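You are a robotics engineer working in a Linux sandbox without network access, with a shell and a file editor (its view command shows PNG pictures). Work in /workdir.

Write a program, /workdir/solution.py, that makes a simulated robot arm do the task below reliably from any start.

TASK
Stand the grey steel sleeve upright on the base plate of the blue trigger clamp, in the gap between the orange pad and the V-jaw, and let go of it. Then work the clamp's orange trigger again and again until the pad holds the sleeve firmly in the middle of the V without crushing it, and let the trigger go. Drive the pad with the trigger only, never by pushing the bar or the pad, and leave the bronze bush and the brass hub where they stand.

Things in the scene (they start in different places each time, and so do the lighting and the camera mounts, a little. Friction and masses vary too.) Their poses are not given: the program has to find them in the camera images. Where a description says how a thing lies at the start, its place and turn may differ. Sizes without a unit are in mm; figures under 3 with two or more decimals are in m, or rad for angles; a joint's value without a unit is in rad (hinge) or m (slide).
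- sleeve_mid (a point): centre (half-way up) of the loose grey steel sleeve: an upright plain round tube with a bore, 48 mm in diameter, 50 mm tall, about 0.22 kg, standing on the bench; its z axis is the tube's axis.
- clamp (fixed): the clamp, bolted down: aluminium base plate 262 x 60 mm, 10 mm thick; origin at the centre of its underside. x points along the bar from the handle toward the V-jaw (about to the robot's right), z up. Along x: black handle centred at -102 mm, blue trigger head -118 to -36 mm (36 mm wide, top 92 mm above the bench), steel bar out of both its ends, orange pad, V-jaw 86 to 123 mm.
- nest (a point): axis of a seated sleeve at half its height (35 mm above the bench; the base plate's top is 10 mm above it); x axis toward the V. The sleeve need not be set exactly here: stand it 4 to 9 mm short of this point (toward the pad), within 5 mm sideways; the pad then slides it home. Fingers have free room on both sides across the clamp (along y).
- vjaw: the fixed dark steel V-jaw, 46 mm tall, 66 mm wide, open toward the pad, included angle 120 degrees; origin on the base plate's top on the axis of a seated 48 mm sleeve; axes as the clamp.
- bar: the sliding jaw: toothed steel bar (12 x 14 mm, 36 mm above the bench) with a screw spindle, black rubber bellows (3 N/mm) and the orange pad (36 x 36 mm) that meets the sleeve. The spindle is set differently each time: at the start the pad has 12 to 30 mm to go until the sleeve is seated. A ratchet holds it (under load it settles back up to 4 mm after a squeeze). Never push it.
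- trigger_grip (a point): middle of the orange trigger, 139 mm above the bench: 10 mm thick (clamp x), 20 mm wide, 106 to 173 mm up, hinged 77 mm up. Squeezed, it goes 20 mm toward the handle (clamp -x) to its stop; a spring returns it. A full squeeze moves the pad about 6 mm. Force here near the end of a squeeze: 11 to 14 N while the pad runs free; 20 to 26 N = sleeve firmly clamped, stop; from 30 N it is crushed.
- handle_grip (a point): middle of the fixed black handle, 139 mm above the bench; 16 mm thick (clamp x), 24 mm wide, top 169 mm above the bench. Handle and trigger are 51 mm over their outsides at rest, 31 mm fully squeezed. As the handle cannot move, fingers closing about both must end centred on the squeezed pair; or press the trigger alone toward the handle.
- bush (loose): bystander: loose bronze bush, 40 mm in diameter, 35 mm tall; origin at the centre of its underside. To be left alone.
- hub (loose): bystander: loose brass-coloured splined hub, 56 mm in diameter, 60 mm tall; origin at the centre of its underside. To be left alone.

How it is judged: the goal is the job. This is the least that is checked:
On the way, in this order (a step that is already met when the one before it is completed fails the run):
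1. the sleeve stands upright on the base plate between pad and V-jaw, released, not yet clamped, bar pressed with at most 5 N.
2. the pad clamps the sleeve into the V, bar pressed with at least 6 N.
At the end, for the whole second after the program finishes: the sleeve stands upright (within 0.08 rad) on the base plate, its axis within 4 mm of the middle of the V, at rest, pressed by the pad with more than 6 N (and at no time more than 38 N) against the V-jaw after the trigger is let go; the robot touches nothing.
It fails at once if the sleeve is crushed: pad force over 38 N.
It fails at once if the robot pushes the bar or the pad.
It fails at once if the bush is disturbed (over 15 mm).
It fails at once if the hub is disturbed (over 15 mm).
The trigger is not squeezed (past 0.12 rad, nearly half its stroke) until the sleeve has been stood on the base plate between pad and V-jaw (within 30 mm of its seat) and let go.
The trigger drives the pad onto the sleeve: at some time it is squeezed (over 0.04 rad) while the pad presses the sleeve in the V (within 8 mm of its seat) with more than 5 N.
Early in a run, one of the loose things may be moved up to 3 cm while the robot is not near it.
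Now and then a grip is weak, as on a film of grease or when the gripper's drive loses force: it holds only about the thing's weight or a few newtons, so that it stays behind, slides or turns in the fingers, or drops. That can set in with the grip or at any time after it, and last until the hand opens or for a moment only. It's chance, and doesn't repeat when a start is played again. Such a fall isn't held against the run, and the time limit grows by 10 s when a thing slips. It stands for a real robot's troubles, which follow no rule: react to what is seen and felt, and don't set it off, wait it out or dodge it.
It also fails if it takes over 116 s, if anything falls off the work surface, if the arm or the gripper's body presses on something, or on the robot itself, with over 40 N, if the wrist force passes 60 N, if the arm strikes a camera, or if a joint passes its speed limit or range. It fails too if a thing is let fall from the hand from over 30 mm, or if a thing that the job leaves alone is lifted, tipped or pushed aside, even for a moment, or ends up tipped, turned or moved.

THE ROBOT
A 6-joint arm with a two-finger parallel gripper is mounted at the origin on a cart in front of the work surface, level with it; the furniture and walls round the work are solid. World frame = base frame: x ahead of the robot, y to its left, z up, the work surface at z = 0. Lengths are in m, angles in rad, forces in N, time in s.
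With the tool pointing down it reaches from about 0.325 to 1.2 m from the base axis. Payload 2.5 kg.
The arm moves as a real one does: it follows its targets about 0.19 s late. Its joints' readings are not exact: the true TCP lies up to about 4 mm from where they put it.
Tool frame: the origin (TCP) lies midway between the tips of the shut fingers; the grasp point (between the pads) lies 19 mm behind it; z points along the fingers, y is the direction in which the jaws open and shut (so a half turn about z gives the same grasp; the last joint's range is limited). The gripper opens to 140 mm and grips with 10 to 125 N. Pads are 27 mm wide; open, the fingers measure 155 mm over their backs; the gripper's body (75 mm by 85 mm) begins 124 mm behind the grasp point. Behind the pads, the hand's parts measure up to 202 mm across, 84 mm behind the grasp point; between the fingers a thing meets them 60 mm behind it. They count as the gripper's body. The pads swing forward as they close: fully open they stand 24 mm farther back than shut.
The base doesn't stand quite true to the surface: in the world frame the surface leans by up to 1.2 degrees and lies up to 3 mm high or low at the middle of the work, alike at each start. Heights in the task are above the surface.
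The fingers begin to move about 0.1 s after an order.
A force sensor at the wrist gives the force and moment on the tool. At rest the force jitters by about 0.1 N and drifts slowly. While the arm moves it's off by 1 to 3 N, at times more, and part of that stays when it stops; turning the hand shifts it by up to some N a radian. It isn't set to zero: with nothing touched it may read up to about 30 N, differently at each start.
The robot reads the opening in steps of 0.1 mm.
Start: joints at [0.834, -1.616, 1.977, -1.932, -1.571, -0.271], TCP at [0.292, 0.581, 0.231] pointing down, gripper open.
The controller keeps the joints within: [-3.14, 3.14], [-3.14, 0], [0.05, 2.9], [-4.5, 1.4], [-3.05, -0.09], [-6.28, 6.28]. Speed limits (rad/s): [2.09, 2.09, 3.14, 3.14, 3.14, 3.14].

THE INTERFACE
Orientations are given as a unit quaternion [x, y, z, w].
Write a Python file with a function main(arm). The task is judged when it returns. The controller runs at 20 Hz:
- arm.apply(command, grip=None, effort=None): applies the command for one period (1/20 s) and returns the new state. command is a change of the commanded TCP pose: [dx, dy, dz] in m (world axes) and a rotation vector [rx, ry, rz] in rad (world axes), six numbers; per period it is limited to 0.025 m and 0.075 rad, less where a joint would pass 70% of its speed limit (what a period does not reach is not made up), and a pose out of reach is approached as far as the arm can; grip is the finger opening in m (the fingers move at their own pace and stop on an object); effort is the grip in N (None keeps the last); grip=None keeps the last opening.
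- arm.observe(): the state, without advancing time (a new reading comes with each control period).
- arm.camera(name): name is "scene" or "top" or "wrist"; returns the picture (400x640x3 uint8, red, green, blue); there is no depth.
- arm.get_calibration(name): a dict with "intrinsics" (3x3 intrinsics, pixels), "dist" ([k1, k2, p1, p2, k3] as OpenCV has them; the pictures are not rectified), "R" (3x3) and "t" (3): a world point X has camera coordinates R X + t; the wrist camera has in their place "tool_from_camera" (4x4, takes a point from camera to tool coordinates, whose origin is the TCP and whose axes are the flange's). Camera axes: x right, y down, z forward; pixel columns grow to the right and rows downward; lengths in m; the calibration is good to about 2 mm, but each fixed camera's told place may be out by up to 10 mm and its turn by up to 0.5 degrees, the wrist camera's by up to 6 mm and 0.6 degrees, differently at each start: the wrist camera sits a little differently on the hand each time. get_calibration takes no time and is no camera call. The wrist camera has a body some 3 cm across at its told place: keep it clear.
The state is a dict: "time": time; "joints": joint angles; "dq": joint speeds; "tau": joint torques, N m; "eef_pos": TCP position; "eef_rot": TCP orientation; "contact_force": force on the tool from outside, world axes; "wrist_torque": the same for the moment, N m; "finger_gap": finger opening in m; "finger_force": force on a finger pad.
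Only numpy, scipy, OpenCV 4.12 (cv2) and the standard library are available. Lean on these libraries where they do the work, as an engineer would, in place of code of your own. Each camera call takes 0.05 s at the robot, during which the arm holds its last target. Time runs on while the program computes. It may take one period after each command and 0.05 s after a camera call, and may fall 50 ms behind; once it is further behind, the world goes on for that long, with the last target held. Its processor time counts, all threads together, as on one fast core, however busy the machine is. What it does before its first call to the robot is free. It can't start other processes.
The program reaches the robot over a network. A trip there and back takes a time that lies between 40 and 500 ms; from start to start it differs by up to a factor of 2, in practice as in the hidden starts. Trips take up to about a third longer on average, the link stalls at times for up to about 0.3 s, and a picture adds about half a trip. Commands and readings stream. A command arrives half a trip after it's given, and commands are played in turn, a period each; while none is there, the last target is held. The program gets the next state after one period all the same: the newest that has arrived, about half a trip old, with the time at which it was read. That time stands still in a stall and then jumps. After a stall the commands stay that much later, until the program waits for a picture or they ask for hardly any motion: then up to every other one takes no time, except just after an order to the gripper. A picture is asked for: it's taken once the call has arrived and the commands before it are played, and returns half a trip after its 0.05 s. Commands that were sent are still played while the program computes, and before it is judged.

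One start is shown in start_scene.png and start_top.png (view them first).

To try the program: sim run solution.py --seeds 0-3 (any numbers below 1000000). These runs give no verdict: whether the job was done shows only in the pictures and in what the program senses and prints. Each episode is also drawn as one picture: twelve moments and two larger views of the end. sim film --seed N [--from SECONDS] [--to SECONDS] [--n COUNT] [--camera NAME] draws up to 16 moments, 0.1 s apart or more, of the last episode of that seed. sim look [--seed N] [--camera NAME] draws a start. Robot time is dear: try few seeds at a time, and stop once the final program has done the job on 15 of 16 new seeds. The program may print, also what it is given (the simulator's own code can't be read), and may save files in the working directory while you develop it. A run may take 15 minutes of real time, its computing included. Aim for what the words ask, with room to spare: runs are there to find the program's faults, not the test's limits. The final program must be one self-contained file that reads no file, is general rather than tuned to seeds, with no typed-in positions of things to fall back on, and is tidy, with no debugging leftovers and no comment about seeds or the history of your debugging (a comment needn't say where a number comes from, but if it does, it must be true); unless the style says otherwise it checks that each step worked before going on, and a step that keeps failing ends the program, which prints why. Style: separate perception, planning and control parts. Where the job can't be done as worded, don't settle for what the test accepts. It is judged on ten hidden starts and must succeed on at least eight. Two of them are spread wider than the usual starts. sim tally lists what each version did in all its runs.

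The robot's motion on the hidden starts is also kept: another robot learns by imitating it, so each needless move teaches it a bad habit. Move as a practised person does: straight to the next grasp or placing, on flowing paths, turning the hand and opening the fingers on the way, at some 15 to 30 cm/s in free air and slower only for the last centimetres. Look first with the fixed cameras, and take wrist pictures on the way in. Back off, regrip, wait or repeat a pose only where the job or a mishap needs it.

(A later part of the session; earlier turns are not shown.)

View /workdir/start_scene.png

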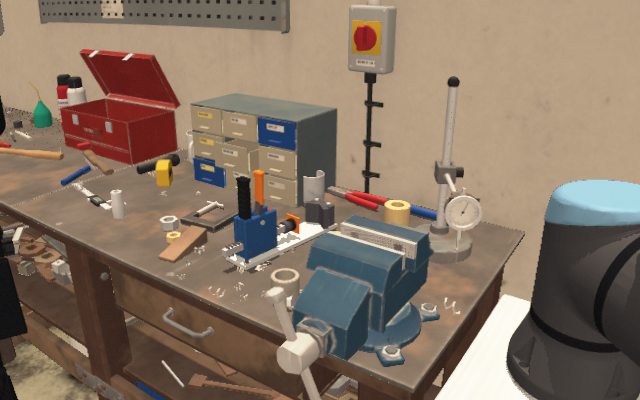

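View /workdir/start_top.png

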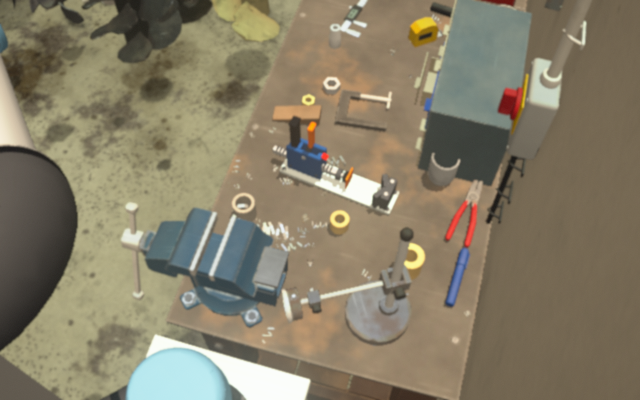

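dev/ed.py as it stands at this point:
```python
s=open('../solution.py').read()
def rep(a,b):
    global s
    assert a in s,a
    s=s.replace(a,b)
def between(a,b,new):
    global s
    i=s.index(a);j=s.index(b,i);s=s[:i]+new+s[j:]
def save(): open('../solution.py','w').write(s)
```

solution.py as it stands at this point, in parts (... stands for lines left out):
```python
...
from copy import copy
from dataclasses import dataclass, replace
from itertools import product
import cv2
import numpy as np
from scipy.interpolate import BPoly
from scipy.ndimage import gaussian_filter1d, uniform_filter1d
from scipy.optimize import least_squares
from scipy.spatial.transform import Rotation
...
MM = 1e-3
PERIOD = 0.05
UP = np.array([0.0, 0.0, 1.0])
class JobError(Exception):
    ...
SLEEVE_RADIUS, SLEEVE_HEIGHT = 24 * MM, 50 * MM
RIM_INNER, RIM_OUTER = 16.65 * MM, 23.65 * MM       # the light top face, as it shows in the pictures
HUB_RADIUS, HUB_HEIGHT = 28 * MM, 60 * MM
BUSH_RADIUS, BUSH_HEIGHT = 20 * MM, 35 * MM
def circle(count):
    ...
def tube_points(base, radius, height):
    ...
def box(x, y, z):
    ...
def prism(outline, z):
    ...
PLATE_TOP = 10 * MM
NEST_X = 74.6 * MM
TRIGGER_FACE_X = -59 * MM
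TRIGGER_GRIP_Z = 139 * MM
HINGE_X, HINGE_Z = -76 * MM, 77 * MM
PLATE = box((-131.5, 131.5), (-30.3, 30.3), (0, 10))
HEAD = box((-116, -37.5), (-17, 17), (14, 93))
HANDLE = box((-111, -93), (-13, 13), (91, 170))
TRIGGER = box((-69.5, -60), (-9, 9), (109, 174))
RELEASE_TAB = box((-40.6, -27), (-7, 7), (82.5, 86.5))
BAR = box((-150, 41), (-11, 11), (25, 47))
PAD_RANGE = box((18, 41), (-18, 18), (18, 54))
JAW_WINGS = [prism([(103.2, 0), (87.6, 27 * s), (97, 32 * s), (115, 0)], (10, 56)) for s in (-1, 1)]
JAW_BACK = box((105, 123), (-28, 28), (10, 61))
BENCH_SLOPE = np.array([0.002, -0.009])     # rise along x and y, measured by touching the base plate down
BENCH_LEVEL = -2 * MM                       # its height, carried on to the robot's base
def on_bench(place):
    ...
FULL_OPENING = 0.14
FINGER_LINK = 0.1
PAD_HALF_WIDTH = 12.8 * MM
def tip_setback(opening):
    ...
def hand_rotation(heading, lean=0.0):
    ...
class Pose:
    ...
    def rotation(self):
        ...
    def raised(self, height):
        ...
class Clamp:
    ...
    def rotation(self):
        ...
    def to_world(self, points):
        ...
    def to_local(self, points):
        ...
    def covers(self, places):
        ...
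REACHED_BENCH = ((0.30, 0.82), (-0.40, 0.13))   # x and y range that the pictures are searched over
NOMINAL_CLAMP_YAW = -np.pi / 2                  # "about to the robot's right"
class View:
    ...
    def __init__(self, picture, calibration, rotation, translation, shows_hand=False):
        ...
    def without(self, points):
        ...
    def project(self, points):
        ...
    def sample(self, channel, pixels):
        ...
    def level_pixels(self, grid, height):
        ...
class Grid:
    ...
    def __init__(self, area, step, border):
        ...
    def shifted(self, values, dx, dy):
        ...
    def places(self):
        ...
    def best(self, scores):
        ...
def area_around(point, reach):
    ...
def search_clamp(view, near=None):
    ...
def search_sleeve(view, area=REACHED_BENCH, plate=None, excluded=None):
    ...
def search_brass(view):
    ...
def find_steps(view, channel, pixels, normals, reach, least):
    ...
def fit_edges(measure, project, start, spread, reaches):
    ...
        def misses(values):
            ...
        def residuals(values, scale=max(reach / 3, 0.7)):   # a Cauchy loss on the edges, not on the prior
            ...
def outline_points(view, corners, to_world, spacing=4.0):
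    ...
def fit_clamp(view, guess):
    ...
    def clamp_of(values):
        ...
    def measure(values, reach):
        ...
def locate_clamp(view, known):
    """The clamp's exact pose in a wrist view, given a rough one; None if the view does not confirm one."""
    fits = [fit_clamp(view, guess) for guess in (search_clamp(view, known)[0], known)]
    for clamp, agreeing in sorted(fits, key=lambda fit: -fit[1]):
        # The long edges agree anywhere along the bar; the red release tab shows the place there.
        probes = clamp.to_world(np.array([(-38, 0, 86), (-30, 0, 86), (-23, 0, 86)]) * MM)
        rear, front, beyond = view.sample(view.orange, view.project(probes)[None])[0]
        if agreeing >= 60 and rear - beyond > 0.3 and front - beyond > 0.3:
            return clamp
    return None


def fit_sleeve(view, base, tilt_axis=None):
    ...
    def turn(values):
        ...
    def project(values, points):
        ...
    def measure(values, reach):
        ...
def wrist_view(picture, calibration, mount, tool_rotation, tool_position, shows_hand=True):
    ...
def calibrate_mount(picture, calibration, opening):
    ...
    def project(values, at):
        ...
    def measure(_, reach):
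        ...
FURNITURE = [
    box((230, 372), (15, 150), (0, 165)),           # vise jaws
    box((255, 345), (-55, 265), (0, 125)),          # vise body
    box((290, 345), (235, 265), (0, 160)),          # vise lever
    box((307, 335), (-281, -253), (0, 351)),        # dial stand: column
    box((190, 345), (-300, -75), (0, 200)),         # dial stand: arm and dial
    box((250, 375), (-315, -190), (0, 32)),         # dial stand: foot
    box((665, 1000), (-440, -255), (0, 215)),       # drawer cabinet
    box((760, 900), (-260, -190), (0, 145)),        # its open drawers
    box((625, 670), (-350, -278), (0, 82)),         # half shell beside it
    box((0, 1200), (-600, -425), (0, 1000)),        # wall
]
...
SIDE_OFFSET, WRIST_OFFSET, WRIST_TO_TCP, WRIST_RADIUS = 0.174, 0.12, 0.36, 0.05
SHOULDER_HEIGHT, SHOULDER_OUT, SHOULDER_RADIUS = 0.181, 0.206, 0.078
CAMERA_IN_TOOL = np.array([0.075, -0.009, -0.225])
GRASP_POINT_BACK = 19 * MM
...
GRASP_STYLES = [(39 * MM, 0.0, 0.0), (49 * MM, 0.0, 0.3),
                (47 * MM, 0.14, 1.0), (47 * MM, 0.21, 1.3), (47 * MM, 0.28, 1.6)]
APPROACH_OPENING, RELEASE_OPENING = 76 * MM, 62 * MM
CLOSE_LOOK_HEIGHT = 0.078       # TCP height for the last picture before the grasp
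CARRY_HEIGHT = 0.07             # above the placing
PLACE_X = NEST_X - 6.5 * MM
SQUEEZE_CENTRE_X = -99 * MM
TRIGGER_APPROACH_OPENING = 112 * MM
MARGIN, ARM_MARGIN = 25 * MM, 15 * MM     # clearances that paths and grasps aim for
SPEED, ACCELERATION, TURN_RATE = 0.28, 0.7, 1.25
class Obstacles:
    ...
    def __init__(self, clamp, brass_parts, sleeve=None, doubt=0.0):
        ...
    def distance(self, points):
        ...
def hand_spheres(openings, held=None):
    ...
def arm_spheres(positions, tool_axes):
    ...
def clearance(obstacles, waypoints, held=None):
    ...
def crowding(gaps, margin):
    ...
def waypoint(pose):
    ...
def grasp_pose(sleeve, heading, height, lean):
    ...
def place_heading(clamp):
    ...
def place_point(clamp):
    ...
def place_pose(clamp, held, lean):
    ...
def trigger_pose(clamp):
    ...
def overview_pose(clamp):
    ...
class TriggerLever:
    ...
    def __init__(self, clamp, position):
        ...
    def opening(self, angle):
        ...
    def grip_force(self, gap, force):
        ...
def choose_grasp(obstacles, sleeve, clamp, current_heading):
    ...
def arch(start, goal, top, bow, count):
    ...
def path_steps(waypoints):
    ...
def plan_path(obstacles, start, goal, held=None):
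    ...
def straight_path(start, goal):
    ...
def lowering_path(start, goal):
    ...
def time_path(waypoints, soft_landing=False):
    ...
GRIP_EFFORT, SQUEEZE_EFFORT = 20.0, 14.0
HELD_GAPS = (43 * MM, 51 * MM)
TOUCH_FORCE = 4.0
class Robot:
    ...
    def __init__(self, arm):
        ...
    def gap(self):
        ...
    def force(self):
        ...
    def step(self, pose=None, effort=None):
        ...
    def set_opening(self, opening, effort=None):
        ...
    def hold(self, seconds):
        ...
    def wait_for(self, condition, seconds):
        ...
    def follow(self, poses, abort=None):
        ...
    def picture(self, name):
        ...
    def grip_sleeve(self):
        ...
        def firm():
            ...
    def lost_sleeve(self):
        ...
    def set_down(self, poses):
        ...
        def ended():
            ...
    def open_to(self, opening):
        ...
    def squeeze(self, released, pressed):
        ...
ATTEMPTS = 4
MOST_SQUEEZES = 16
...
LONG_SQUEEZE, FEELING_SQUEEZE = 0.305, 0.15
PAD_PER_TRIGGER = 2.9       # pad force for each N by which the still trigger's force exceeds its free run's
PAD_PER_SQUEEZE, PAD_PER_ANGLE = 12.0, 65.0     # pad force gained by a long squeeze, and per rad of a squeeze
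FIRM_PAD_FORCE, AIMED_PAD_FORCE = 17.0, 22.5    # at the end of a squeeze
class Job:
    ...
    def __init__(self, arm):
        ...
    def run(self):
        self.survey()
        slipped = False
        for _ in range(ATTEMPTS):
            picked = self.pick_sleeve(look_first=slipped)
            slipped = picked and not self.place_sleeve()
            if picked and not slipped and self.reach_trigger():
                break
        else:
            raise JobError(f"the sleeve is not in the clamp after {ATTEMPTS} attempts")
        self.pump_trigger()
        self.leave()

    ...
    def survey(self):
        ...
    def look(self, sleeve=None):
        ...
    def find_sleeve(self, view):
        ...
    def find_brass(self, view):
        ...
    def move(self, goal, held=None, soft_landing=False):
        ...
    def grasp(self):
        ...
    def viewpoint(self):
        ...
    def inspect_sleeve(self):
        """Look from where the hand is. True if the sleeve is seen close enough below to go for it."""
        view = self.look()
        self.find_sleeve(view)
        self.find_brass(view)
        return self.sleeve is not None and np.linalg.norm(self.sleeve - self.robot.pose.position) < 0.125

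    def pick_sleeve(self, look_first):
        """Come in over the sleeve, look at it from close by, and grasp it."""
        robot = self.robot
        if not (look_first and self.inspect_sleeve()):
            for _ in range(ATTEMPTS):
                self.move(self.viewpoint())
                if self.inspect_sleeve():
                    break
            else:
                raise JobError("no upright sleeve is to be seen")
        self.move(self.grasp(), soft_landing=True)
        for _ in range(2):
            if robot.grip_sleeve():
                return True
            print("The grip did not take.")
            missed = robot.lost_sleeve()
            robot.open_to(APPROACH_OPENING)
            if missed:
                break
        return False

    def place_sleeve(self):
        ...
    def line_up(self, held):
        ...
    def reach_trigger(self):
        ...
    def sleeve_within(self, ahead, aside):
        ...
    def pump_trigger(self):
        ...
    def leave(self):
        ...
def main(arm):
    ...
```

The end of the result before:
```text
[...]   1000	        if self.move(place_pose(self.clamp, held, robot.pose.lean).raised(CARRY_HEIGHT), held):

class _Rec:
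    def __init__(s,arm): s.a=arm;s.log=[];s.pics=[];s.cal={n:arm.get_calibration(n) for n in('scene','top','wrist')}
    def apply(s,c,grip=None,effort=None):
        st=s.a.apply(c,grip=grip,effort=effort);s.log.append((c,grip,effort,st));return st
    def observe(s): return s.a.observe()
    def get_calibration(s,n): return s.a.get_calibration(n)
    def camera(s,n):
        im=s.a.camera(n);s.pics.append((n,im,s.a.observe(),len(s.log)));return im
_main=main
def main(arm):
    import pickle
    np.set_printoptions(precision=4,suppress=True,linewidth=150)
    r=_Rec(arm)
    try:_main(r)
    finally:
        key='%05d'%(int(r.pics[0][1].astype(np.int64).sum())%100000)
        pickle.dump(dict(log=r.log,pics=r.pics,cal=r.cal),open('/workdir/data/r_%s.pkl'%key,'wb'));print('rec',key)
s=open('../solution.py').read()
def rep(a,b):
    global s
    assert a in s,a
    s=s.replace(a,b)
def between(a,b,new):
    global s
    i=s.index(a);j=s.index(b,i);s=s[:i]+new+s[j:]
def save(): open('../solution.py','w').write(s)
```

```bash
cd /workdir; cat -n solution.py | sed -n 1000,1200p; sim tally
```

```text
  1000	        if self.move(place_pose(self.clamp, held, robot.pose.lean).raised(CARRY_HEIGHT), held):
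  1001	            held = self.line_up(held)
  1002	            hand = robot.pose
  1003	            # The plate's height follows more exactly from where the sleeve stood than from the picture.
  1004	            target = place_point(self.clamp)
  1005	            step_up = 0.0 if self.clamp.covers(picked_at[:2]) else PLATE_TOP
  1006	            plate = picked_at[2] + BENCH_SLOPE @ (target - picked_at)[:2] + step_up
  1007	            landing = place_pose(self.clamp, held, hand.lean).raised(plate - target[2])
  1008	            if not robot.lost_sleeve() and robot.set_down(time_path(lowering_path(hand, landing), soft_landing=True)):
  1009	                print('DBG touch', (robot.state["eef_pos"] - landing.position) * 1e3, (robot.pose.position - landing.position)[2] * 1e3)
  1010	                robot.open_to(RELEASE_OPENING)
  1011	                self.sleeve = target
  1012	                return True
  1013	        print("The sleeve slipped from the fingers.")
  1014	        self.sleeve = picked_at
  1015	        robot.open_to(APPROACH_OPENING)
  1016	        return False
  1017	
  1018	    def line_up(self, held):
  1019	        """Look at the clamp and at the sleeve in the fingers. Returns where the sleeve is in the tool frame."""
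  1020	        for _ in range(2):
  1021	            hand = self.robot.pose
  1022	            expected = hand.position + hand.rotation.apply(held)
  1023	            view = self.look(expected)
  1024	            if not self.clamp_doubt:
  1025	                break
  1026	            self.robot.follow(time_path(straight_path(hand, hand.raised(0.06))))    # for a wider view
  1027	        else:
  1028	            raise JobError("the clamp is not made out from close by")
  1029	        seen, share = fit_sleeve(view, expected, hand.rotation.apply([0, 1, 0]))
  1030	        print('DBG held', (seen - expected) * 1e3, round(share, 2), hand.lean)
  1031	        shifted = share > 0.45 and np.linalg.norm(seen - expected) > 2.5 * MM
  1032	        return hand.rotation.inv().apply(seen - hand.position) if shifted else held
  1033	
  1034	    def reach_trigger(self):
  1035	        """Put the open fingers round handle and trigger. True if the sleeve is seen standing in the gap."""
  1036	        self.move(trigger_pose(self.clamp))
  1037	        self.find_sleeve(self.look(self.sleeve))
  1038	        return self.sleeve_within(ahead=20 * MM, aside=6 * MM)
  1039	
  1040	    def sleeve_within(self, ahead, aside):
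  1041	        """Whether the sleeve stands on the plate within these distances of its seat."""
  1042	        if self.sleeve is None:
  1043	            return False
  1044	        x, y, _ = self.clamp.to_local(self.sleeve)
  1045	        print('DBG sleeve', np.array([x, y, _]) * 1e3)
  1046	        return abs(x - NEST_X) < ahead and abs(y) < aside
  1047	
  1048	    def pump_trigger(self):
  1049	        """Squeeze again and again, until the force at the end of a squeeze tells that the sleeve is held."""
  1050	        robot = self.robot
  1051	        lever = TriggerLever(self.clamp, robot.pose.position)
  1052	        unloaded = robot.force
  1053	        released = lever.opening(0.0) + 8 * MM
  1054	        robot.set_opening(released)
  1055	        free_run = []       # force per rad in the first two squeezes, which cannot yet seat the sleeve
  1056	        angle = LONG_SQUEEZE
  1057	        for _ in range(MOST_SQUEEZES):
  1058	            robot.hold(0.2)
  1059	            gap, force = robot.squeeze(released, lever.opening(angle))
  1060	            force = lever.grip_force(gap, force - unloaded)
  1061	            complete = gap < lever.opening(angle) + 1.5 * MM
  1062	            if len(free_run) < 2:
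  1063	                free_run += [force / angle] if complete else []
  1064	                print('DBG free', round(gap * 1e3, 1), round(force, 2))
  1065	                continue
  1066	            pad_force = PAD_PER_TRIGGER * (force - np.mean(free_run) * angle)
  1067	            print('DBG squeeze', angle, round(gap * 1e3, 1), round(force, 2), round(pad_force, 1))
  1068	            if pad_force > FIRM_PAD_FORCE:
  1069	                return
  1070	            if not complete:    # the grip gave way, and the ratchet may have moved on unfelt
  1071	                angle = FEELING_SQUEEZE
  1072	            elif angle == LONG_SQUEEZE:     # cut the last squeeze short
  1073	                angle -= max(pad_force + PAD_PER_SQUEEZE - AIMED_PAD_FORCE, 0.0) / PAD_PER_ANGLE
  1074	            else:
  1075	                angle = LONG_SQUEEZE
  1076	        raise JobError(f"the pad does not press the sleeve after {MOST_SQUEEZES} squeezes")
  1077	
  1078	    def leave(self):
  1079	        """Lift the hand off the trigger and check the result."""
  1080	        robot = self.robot
  1081	        robot.hold(0.15)
  1082	        clear = replace(robot.pose.raised(0.06), opening=TRIGGER_APPROACH_OPENING)
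  1083	        robot.follow(time_path(straight_path(robot.pose, clear)))
  1084	        self.find_sleeve(self.look(self.sleeve))
  1085	        if not self.sleeve_within(ahead=4 * MM, aside=4 * MM):
  1086	            raise JobError("the pad presses, but the sleeve is not seen in the middle of the V")
  1087	        print("The sleeve is clamped.")
  1088	
  1089	
  1090	def main(arm):
  1091	    try:
  1092	        Job(arm).run()
  1093	    except JobError as error:
  1094	        print(f"Stopped: {error}")
version 1, dev/probe.py: 2 runs, on seeds 0-1; peak wrist force 0 N, highest fall 0 mm, largest shift of a thing to be left alone 0 mm
version 2, dev/probe2.py: 1 runs, on seeds 0; peak wrist force 1 N, highest fall 0 mm, largest shift of a thing to be left alone 0 mm
version 3, dev/run.py: 1 runs, on seeds 0; peak wrist force 60 N, highest fall 0 mm, largest shift of a thing to be left alone 0 mm
version 4, dev/run.py: 3 runs, on seeds 1-3; peak wrist force 30 N, highest fall 0 mm, largest shift of a thing to be left alone 0 mm
version 5, dev/run.py: 4 runs, on seeds 4-7; peak wrist force 72 N, highest fall 0 mm, largest shift of a thing to be left alone 0 mm
version 6, dev/run.py: 4 runs, on seeds 4-5,22,36; peak wrist force 36 N, highest fall 0 mm, largest shift of a thing to be left alone 0 mm
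The program as it stands hasn't run.
```

```bash
cd /workdir/dev; python3 - <<'E'
from ed import *
rep("[(-38, 0, 86), (-30, 0, 86), (-23, 0, 86)]","[(-37, 0, 86), (-33, 0, 86), (-23, 0, 86)]")
save()
E
cat ../solution.py rec.py > run.py; cd ..; sim run dev/run.py --seeds 4,36,8,77
```

```text
seed 4: ran (26.06 s, 0.47 s of it while the program computed)
  peaks (forces smoothed over 0.04 s; joint_speed as a share of its limit): {'wrist_N': 33.82, 'joint_speed': 0.39}
  printed:
    DBG look None
    DBG find [ 0.578   0.0343 -0.0011] 0.72 0.85
    DBG look [ 0.5467 -0.2214  0.01  ]
    DBG held [0.1198 0.932  0.9842] 0.93 0.21
    DBG touch [-0.2301  0.178   0.76  ] 0.0
    DBG look [ 0.5478 -0.2208  0.0105]
    DBG find [ 0.5519 -0.2169  0.0105] 0.95 0.91
    DBG sleeve [69.0899  1.4342 10.0526]
    DBG free 44.2 4.09
    DBG free 44.2 4.25
    DBG squeeze 0.305 44.2 3.09 -3.1
    DBG squeeze 0.305 44.2 4.59 1.2
    DBG squeeze 0.305 44.2 3.98 -0.6
    DBG squeeze 0.305 44.2 5.94 5.1
    DBG squeeze 0.305 44.3 10.32 17.8
    DBG look [ 0.548  -0.2212  0.0106]
    DBG find [ 0.5477 -0.2205  0.0106] 0.79 0.89
    DBG sleeve [74.2264 -0.5775 10.0164]
    The sleeve is clamped.
    rec 65527
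seed 36: ran (27.11 s, 0.44 s of it while the program computed)
  peaks (forces smoothed over 0.04 s; joint_speed as a share of its limit): {'wrist_N': 33.73, 'joint_speed': 0.39}
  printed:
    DBG look None
    DBG find [ 0.4306 -0.2857  0.0015] 1.0 0.97
    DBG look [ 0.532  -0.1762  0.0092]
    DBG held [-0.2689 -0.4931 -0.1607] 0.88 0.28
    DBG touch [-0.0336  0.0043  0.1641] 0.0
    DBG look [ 0.5345 -0.1767  0.0106]
    DBG find [ 0.5371 -0.1708  0.0106] 1.0 0.92
    DBG sleeve [68.123   0.462  10.0235]
    DBG free 45.8 3.22
    DBG free 45.8 3.28
    DBG squeeze 0.305 45.8 3.83 1.7
    DBG squeeze 0.305 45.9 3.54 0.8
    DBG squeeze 0.305 45.8 4.31 3.1
    DBG squeeze 0.305 46.0 8.52 15.3
    DBG squeeze 0.2314700438855345 54.6 11.46 26.1
    DBG look [ 0.5353 -0.1772  0.0107]
    DBG find [ 0.5348 -0.1763  0.0107] 0.84 0.91
    DBG sleeve [73.9364 -0.811   9.9888]
    The sleeve is clamped.
    rec 86599
seed 8: ran (25.9 s, 0.45 s of it while the program computed)
  peaks (forces smoothed over 0.04 s; joint_speed as a share of its limit): {'wrist_N': 33.56, 'joint_speed': 0.38}
  printed:
    DBG look None
    DBG find [ 0.441  -0.2974  0.0017] 1.0 0.94
    DBG look [ 0.5778 -0.0875  0.0077]
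    DBG held [-0.3445  0.4719  0.484 ] 0.9 0.28
    DBG touch [ 0.0732 -0.0478  0.1167] -0.1999999999999988
    DBG look [ 0.5782 -0.0875  0.0095]
    DBG find [ 0.5793 -0.0813  0.0095] 0.99 0.89
    DBG sleeve [68.346   0.9179 10.0712]
    DBG free 45.0 3.78
    DBG free 45.1 3.81
    DBG squeeze 0.305 45.2 3.97 0.5
    DBG squeeze 0.305 45.2 3.92 0.4
    DBG squeeze 0.305 45.2 6.36 7.4
    DBG squeeze 0.305 45.3 9.91 17.7
    DBG look [ 0.578  -0.0877  0.0096]
    DBG find [ 0.5778 -0.0876  0.0096] 0.82 0.91
    DBG sleeve [74.4679 -0.2179 10.0009]
    The sleeve is clamped.
    rec 46667
seed 77: ran (29.76 s, 0.59 s of it while the program computed)
  peaks (forces smoothed over 0.04 s; joint_speed as a share of its limit): {'wrist_N': 31.46, 'joint_speed': 0.42}
  printed:
    DBG look [ 0.5129 -0.2632  0.0114]
    DBG find [ 0.4261 -0.0949 -0.0003] 1.0 0.98
    DBG look [ 0.5125 -0.2624  0.0119]
    DBG find [ 0.4379 -0.0703 -0.0005] 0.98 1.0
    DBG look [ 0.512  -0.2621  0.0096]
    DBG held [-0.3839  0.9379  1.1326] 0.9 0.0
    DBG touch [-0.0098  0.0023  0.6623] 0.0
    DBG look [ 0.5126 -0.2622  0.0111]
    DBG find [ 0.5139 -0.2558  0.0111] 1.0 1.0
    DBG sleeve [68.2178  0.9211 10.0348]
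    DBG free 46.0 3.93
    DBG free 46.0 4.34
    DBG squeeze 0.305 46.0 3.7 -1.3
    DBG squeeze 0.305 46.0 3.59 -1.6
    DBG squeeze 0.305 46.0 3.64 -1.4
    DBG squeeze 0.305 46.0 4.89 2.2
    DBG squeeze 0.305 46.1 8.55 12.8
    DBG squeeze 0.2697731067772887 50.2 11.19 21.8
    DBG look [ 0.5128 -0.2624  0.011 ]
    DBG find [ 0.5122 -0.2628  0.011 ] 1.0 1.0
    DBG sleeve [75.0059 -0.5735  9.9825]
    The sleeve is clamped.
    rec 19611
seed 4 drawn, picture: /workdir/pics/film_19_4.png
seed 8 drawn, picture: /workdir/pics/film_19_8.png
seed 36 drawn, picture: /workdir/pics/film_19_36.png
seed 77 drawn, picture: /workdir/pics/film_19_77.png
4 run
```

```bash
cd /workdir/dev; python3 strip.py 65527 86599 46667 19611; cat strip.py
```

View /workdir/pics/film_19_36.png

```text
65527 held compression 5.3 mm
86599 held compression 6.9 mm
46667 held compression 6.4 mm
19611 held compression 5.3 mm
from comp import *
R=[]
for f in sys.argv[1:]:
    d,cl,V=views(f);row=[];ms=[]
    for k in(-2,-1):
        v=V[k];c=locate_clamp(v,cl) or cl;im=d['pics'][k][1]
        xs=np.arange(-20,110,.14);ys=np.arange(9,-9,-.14);X,Y=np.meshgrid(xs,ys)
        p=v.project(c.to_world(np.c_[X.ravel(),Y.ravel(),0*X.ravel()+43]*MM)).reshape(*X.shape,2).astype(np.float32)
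        o=cv2.remap(im[...,::-1],p,None,cv2.INTER_CUBIC).copy()
        # collar rear edge and pad front edge, both on the z=43 level
        g=np.log(o[45:85].astype(float).sum(2).mean(0)+30);of=o.astype(float);og=((of[...,2]-of[...,0])/(of.sum(2)+30))[30:100].mean(0)
        j=np.argmax(og);j+=np.argmax(og[j:]<(og[j]+.1)/2);pad=xs[j]
        g=minimum_filter1d(maximum_filter1d(g,27),27);st=gaussian_filter1d(np.r_[np.zeros(9),g[:-18]-g[18:],np.zeros(9)],3)
        lo,hi=(pad-41,pad-29) if k==-2 else (pad-ms[0]-1,pad-ms[0]+11);st[(xs<lo)|(xs>hi)]=0;i=np.argmax(st)
        for q in(i,j):cv2.line(o,(q,0),(q,40),(0,255,0))
        ms.append((pad-xs[i])*(1 if k==-2 else 1));cv2.putText(o,'%s %.1f'%(f,ms[-1]),(700,20),0,.6,(0,255,0),2);row.append(o)
    print(f,'held compression %.1f mm'%(ms[0]-ms[1]));R.append(np.hstack(row))
cv2.imwrite('m.png',np.vstack(R))
```

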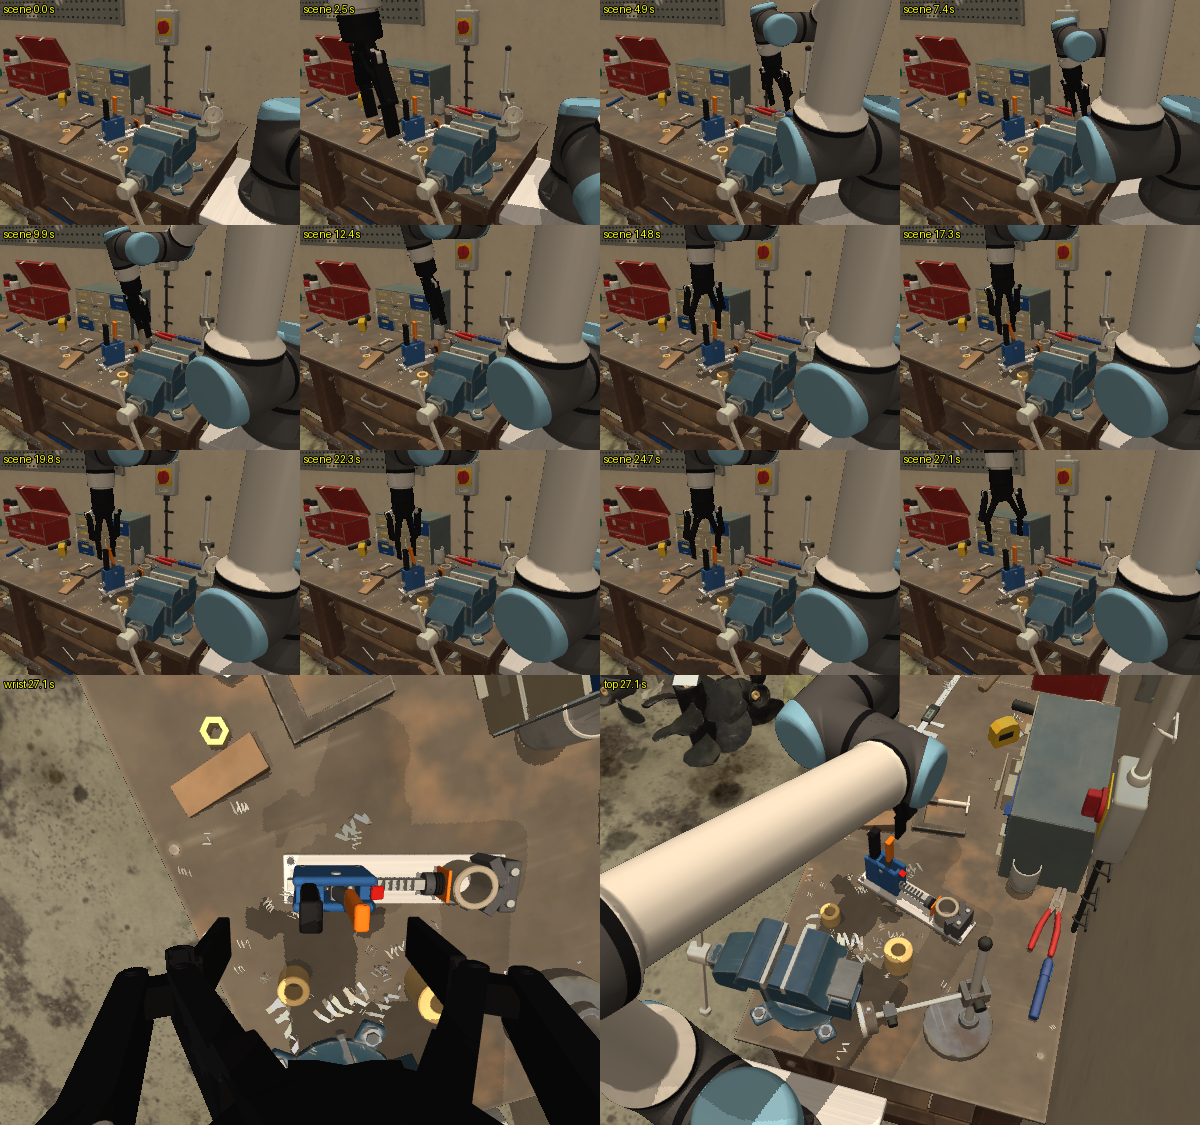

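```bash
cd /workdir/dev; python3 - <<'E'
from ed import *
between("        slipped = False\n        for _ in range(ATTEMPTS):","        else:\n            raise JobError(f\"the sleeve is not in the clamp",
'''        for attempt in range(ATTEMPTS):
            self.approach_sleeve(look_first=attempt > 0)
            fell_in_gap = self.sleeve_within(ahead=12 * MM, aside=4 * MM)
            if (fell_in_gap or (self.pick_sleeve() and self.place_sleeve())) and self.reach_trigger():
                break
''')
between("    def pick_sleeve(self, look_first):","        self.move(self.grasp(), soft_landing=True)",
'''    def approach_sleeve(self, look_first):
        """Come in over the sleeve and look at it from close by. After a mishap the hand may be there already."""
        if look_first and self.inspect_sleeve():
            return
        for _ in range(ATTEMPTS):
            self.move(self.viewpoint())
            if self.inspect_sleeve():
                return
        raise JobError("no upright sleeve is to be seen")

    def pick_sleeve(self):
        """Go down round the sleeve and grip it. False if it is not firmly in the fingers."""
        robot = self.robot
''')
rep('''        seen, share = fit_sleeve(view, expected, hand.rotation.apply([0, 1, 0]))
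''','''        for slide in np.arange(0, 30, 5) * MM:
            seen, share = fit_sleeve(view, expected - slide * UP, hand.rotation.apply([0, 1, 0]))
            if share > 0.6:
                break
''')
rep("shifted = share > 0.45 and","shifted = share > 0.6 and")
save()
E
cat > slip.py <<'E'

# test harness: loosens the fingers for a while, once, to mimic a weak grip
class _Slip(_Rec):
    pass
def _plan():
    import os
    n=int(open('/workdir/dev/case').read());open('/workdir/dev/case','w').write(str(n+1));return n
_apply=_Rec.apply
def _ap(s,c,grip=None,effort=None):
    d=s.__dict__
    if 'n' not in d: d['n']=None;d['done']=False;d['z']=0
    if grip is not None and abs(grip-0.03)<1e-6 and d['n'] is None: d['n']=0;d['p0']=len(s.pics)
    elif d['n'] is not None and not d['done']:
        if CASE[0]=='move':
            if d['n'] or np.abs(c).max()>1e-6: d['n']+=1
        elif len(s.pics)>d['p0']: d['n']+=1
        if d['n']==CASE[1]: grip=CASE[3];print('loosen',s.log[-1][3]['time'],s.log[-1][3]['eef_pos'])
        if d['n']==CASE[1]+CASE[2]: grip=0.03;d['done']=True
    return _apply(s,c,grip,effort)
_Rec.apply=_ap
E
for c in "0:'move',1,9,0.053:101" "1:'move',22,5,0.053:102" ; do IFS=: read i case seed <<<"$c"; (cat ../solution.py rec.py slip.py; echo "CASE=($case)") > run.py; (cd ..; sim run dev/run.py --seeds $seed); done
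```

```text
seed 101: ran (30.22 s, 0.62 s of it while the program computed)
  peaks (forces smoothed over 0.04 s; joint_speed as a share of its limit): {'wrist_N': 33.42, 'joint_speed': 0.42}
  printed:
    DBG look None
    DBG find [ 0.4928  0.0211 -0.0012] 0.99 0.97
    DBG sleeve [-190.5133  -90.4692   -1.9665]
    loosen 5.675 [0.493  0.0211 0.0291]
    The sleeve slipped from the fingers.
    DBG look None
    DBG find [ 0.4692  0.022  -0.0013] 1.0 0.98
    DBG look None
    DBG find [ 0.4697  0.0228 -0.0013] 0.91 0.98
    DBG sleeve [-184.9606 -113.0134   -2.0268]
    DBG look [ 0.4937 -0.2585  0.0096]
    DBG held [-0.4057  0.1241  0.6076] 0.71 0.0
    DBG touch [-0.1581  0.1537  0.4902] 0.0
    DBG look [ 0.4929 -0.2582  0.0108]
    DBG find [ 0.4972 -0.2526  0.0108] 1.0 0.92
    DBG sleeve [67.9128  1.886  10.0721]
    DBG free 45.6 4.32
    DBG free 45.6 4.14
    DBG squeeze 0.305 45.6 3.42 -2.4
    DBG squeeze 0.305 45.6 3.64 -1.7
    DBG squeeze 0.305 45.6 4.47 0.7
    DBG squeeze 0.305 45.8 8.62 12.7
    DBG squeeze 0.27053385743885355 49.8 12.67 25.9
    DBG look [ 0.4932 -0.2588  0.011 ]
    DBG find [ 0.4927 -0.2587  0.011 ] 1.0 1.0
    DBG sleeve [74.7463 -0.4571 10.0084]
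    The sleeve is clamped.
    rec 87032
seed 101 drawn, picture: /workdir/pics/film_20_101.png
1 run
seed 102: ran (38.08 s, 1.08 s of it while the program computed)
  peaks (forces smoothed over 0.04 s; joint_speed as a share of its limit): {'wrist_N': 35.3, 'joint_speed': 0.43}
  printed:
    DBG look [ 0.5229 -0.0712  0.0105]
    DBG find [ 0.4412  0.0053 -0.0012] 0.52 0.76
    DBG sleeve [ 11.4197 -92.5975   0.0011]
    loosen 7.0917 [ 0.4481 -0.0006  0.0712]
    DBG look [ 0.5232 -0.0715  0.009 ]
    DBG held [  4.5683   0.0508 -20.5117] 0.2 0.0
    The sleeve slipped from the fingers.
    DBG look [ 0.5229 -0.0717  0.0097]
    DBG find [ 0.4244 -0.0519 -0.0007] 0.94 0.94
    DBG look None
    DBG find [ 0.4235 -0.0511 -0.0007] 0.98 0.98
    DBG sleeve [  69.3075 -101.5099    1.1279]
    The sleeve slipped from the fingers.
    DBG look [ 0.5228 -0.0714  0.0095]
    DBG find [ 0.4255 -0.0524 -0.0007] 0.75 0.96
    DBG look None
    DBG find [ 0.425  -0.052  -0.0007] 0.98 0.98
    DBG sleeve [ 70.2207 -99.7499   0.8119]
    DBG look [ 0.5232 -0.0714  0.0091]
    DBG held [-0.1958  0.7382  0.582 ] 0.72 0.0
    DBG touch [-0.1667  0.0843  0.3779] 0.0
    DBG look [ 0.5237 -0.0711  0.0098]
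    DBG find [ 0.5265 -0.0648  0.0098] 0.92 0.91
    DBG sleeve [67.9953  1.7849 10.0775]
    DBG free 44.6 4.25
    DBG free 44.6 3.82
    DBG squeeze 0.305 44.6 4.3 0.8
    DBG squeeze 0.305 44.7 3.21 -2.4
    DBG squeeze 0.305 44.7 4.48 1.3
    DBG squeeze 0.305 44.8 8.72 13.6
    DBG squeeze 0.25736418420571006 50.5 12.07 25.1
    DBG look [ 0.5237 -0.0717  0.0098]
    DBG find [ 0.5235 -0.0712  0.0098] 0.74 0.91
    DBG sleeve [74.1756 -0.2742 10.0166]
    The sleeve is clamped.
    rec 56708
seed 102 drawn, picture: /workdir/pics/film_21_102.png
1 run
```

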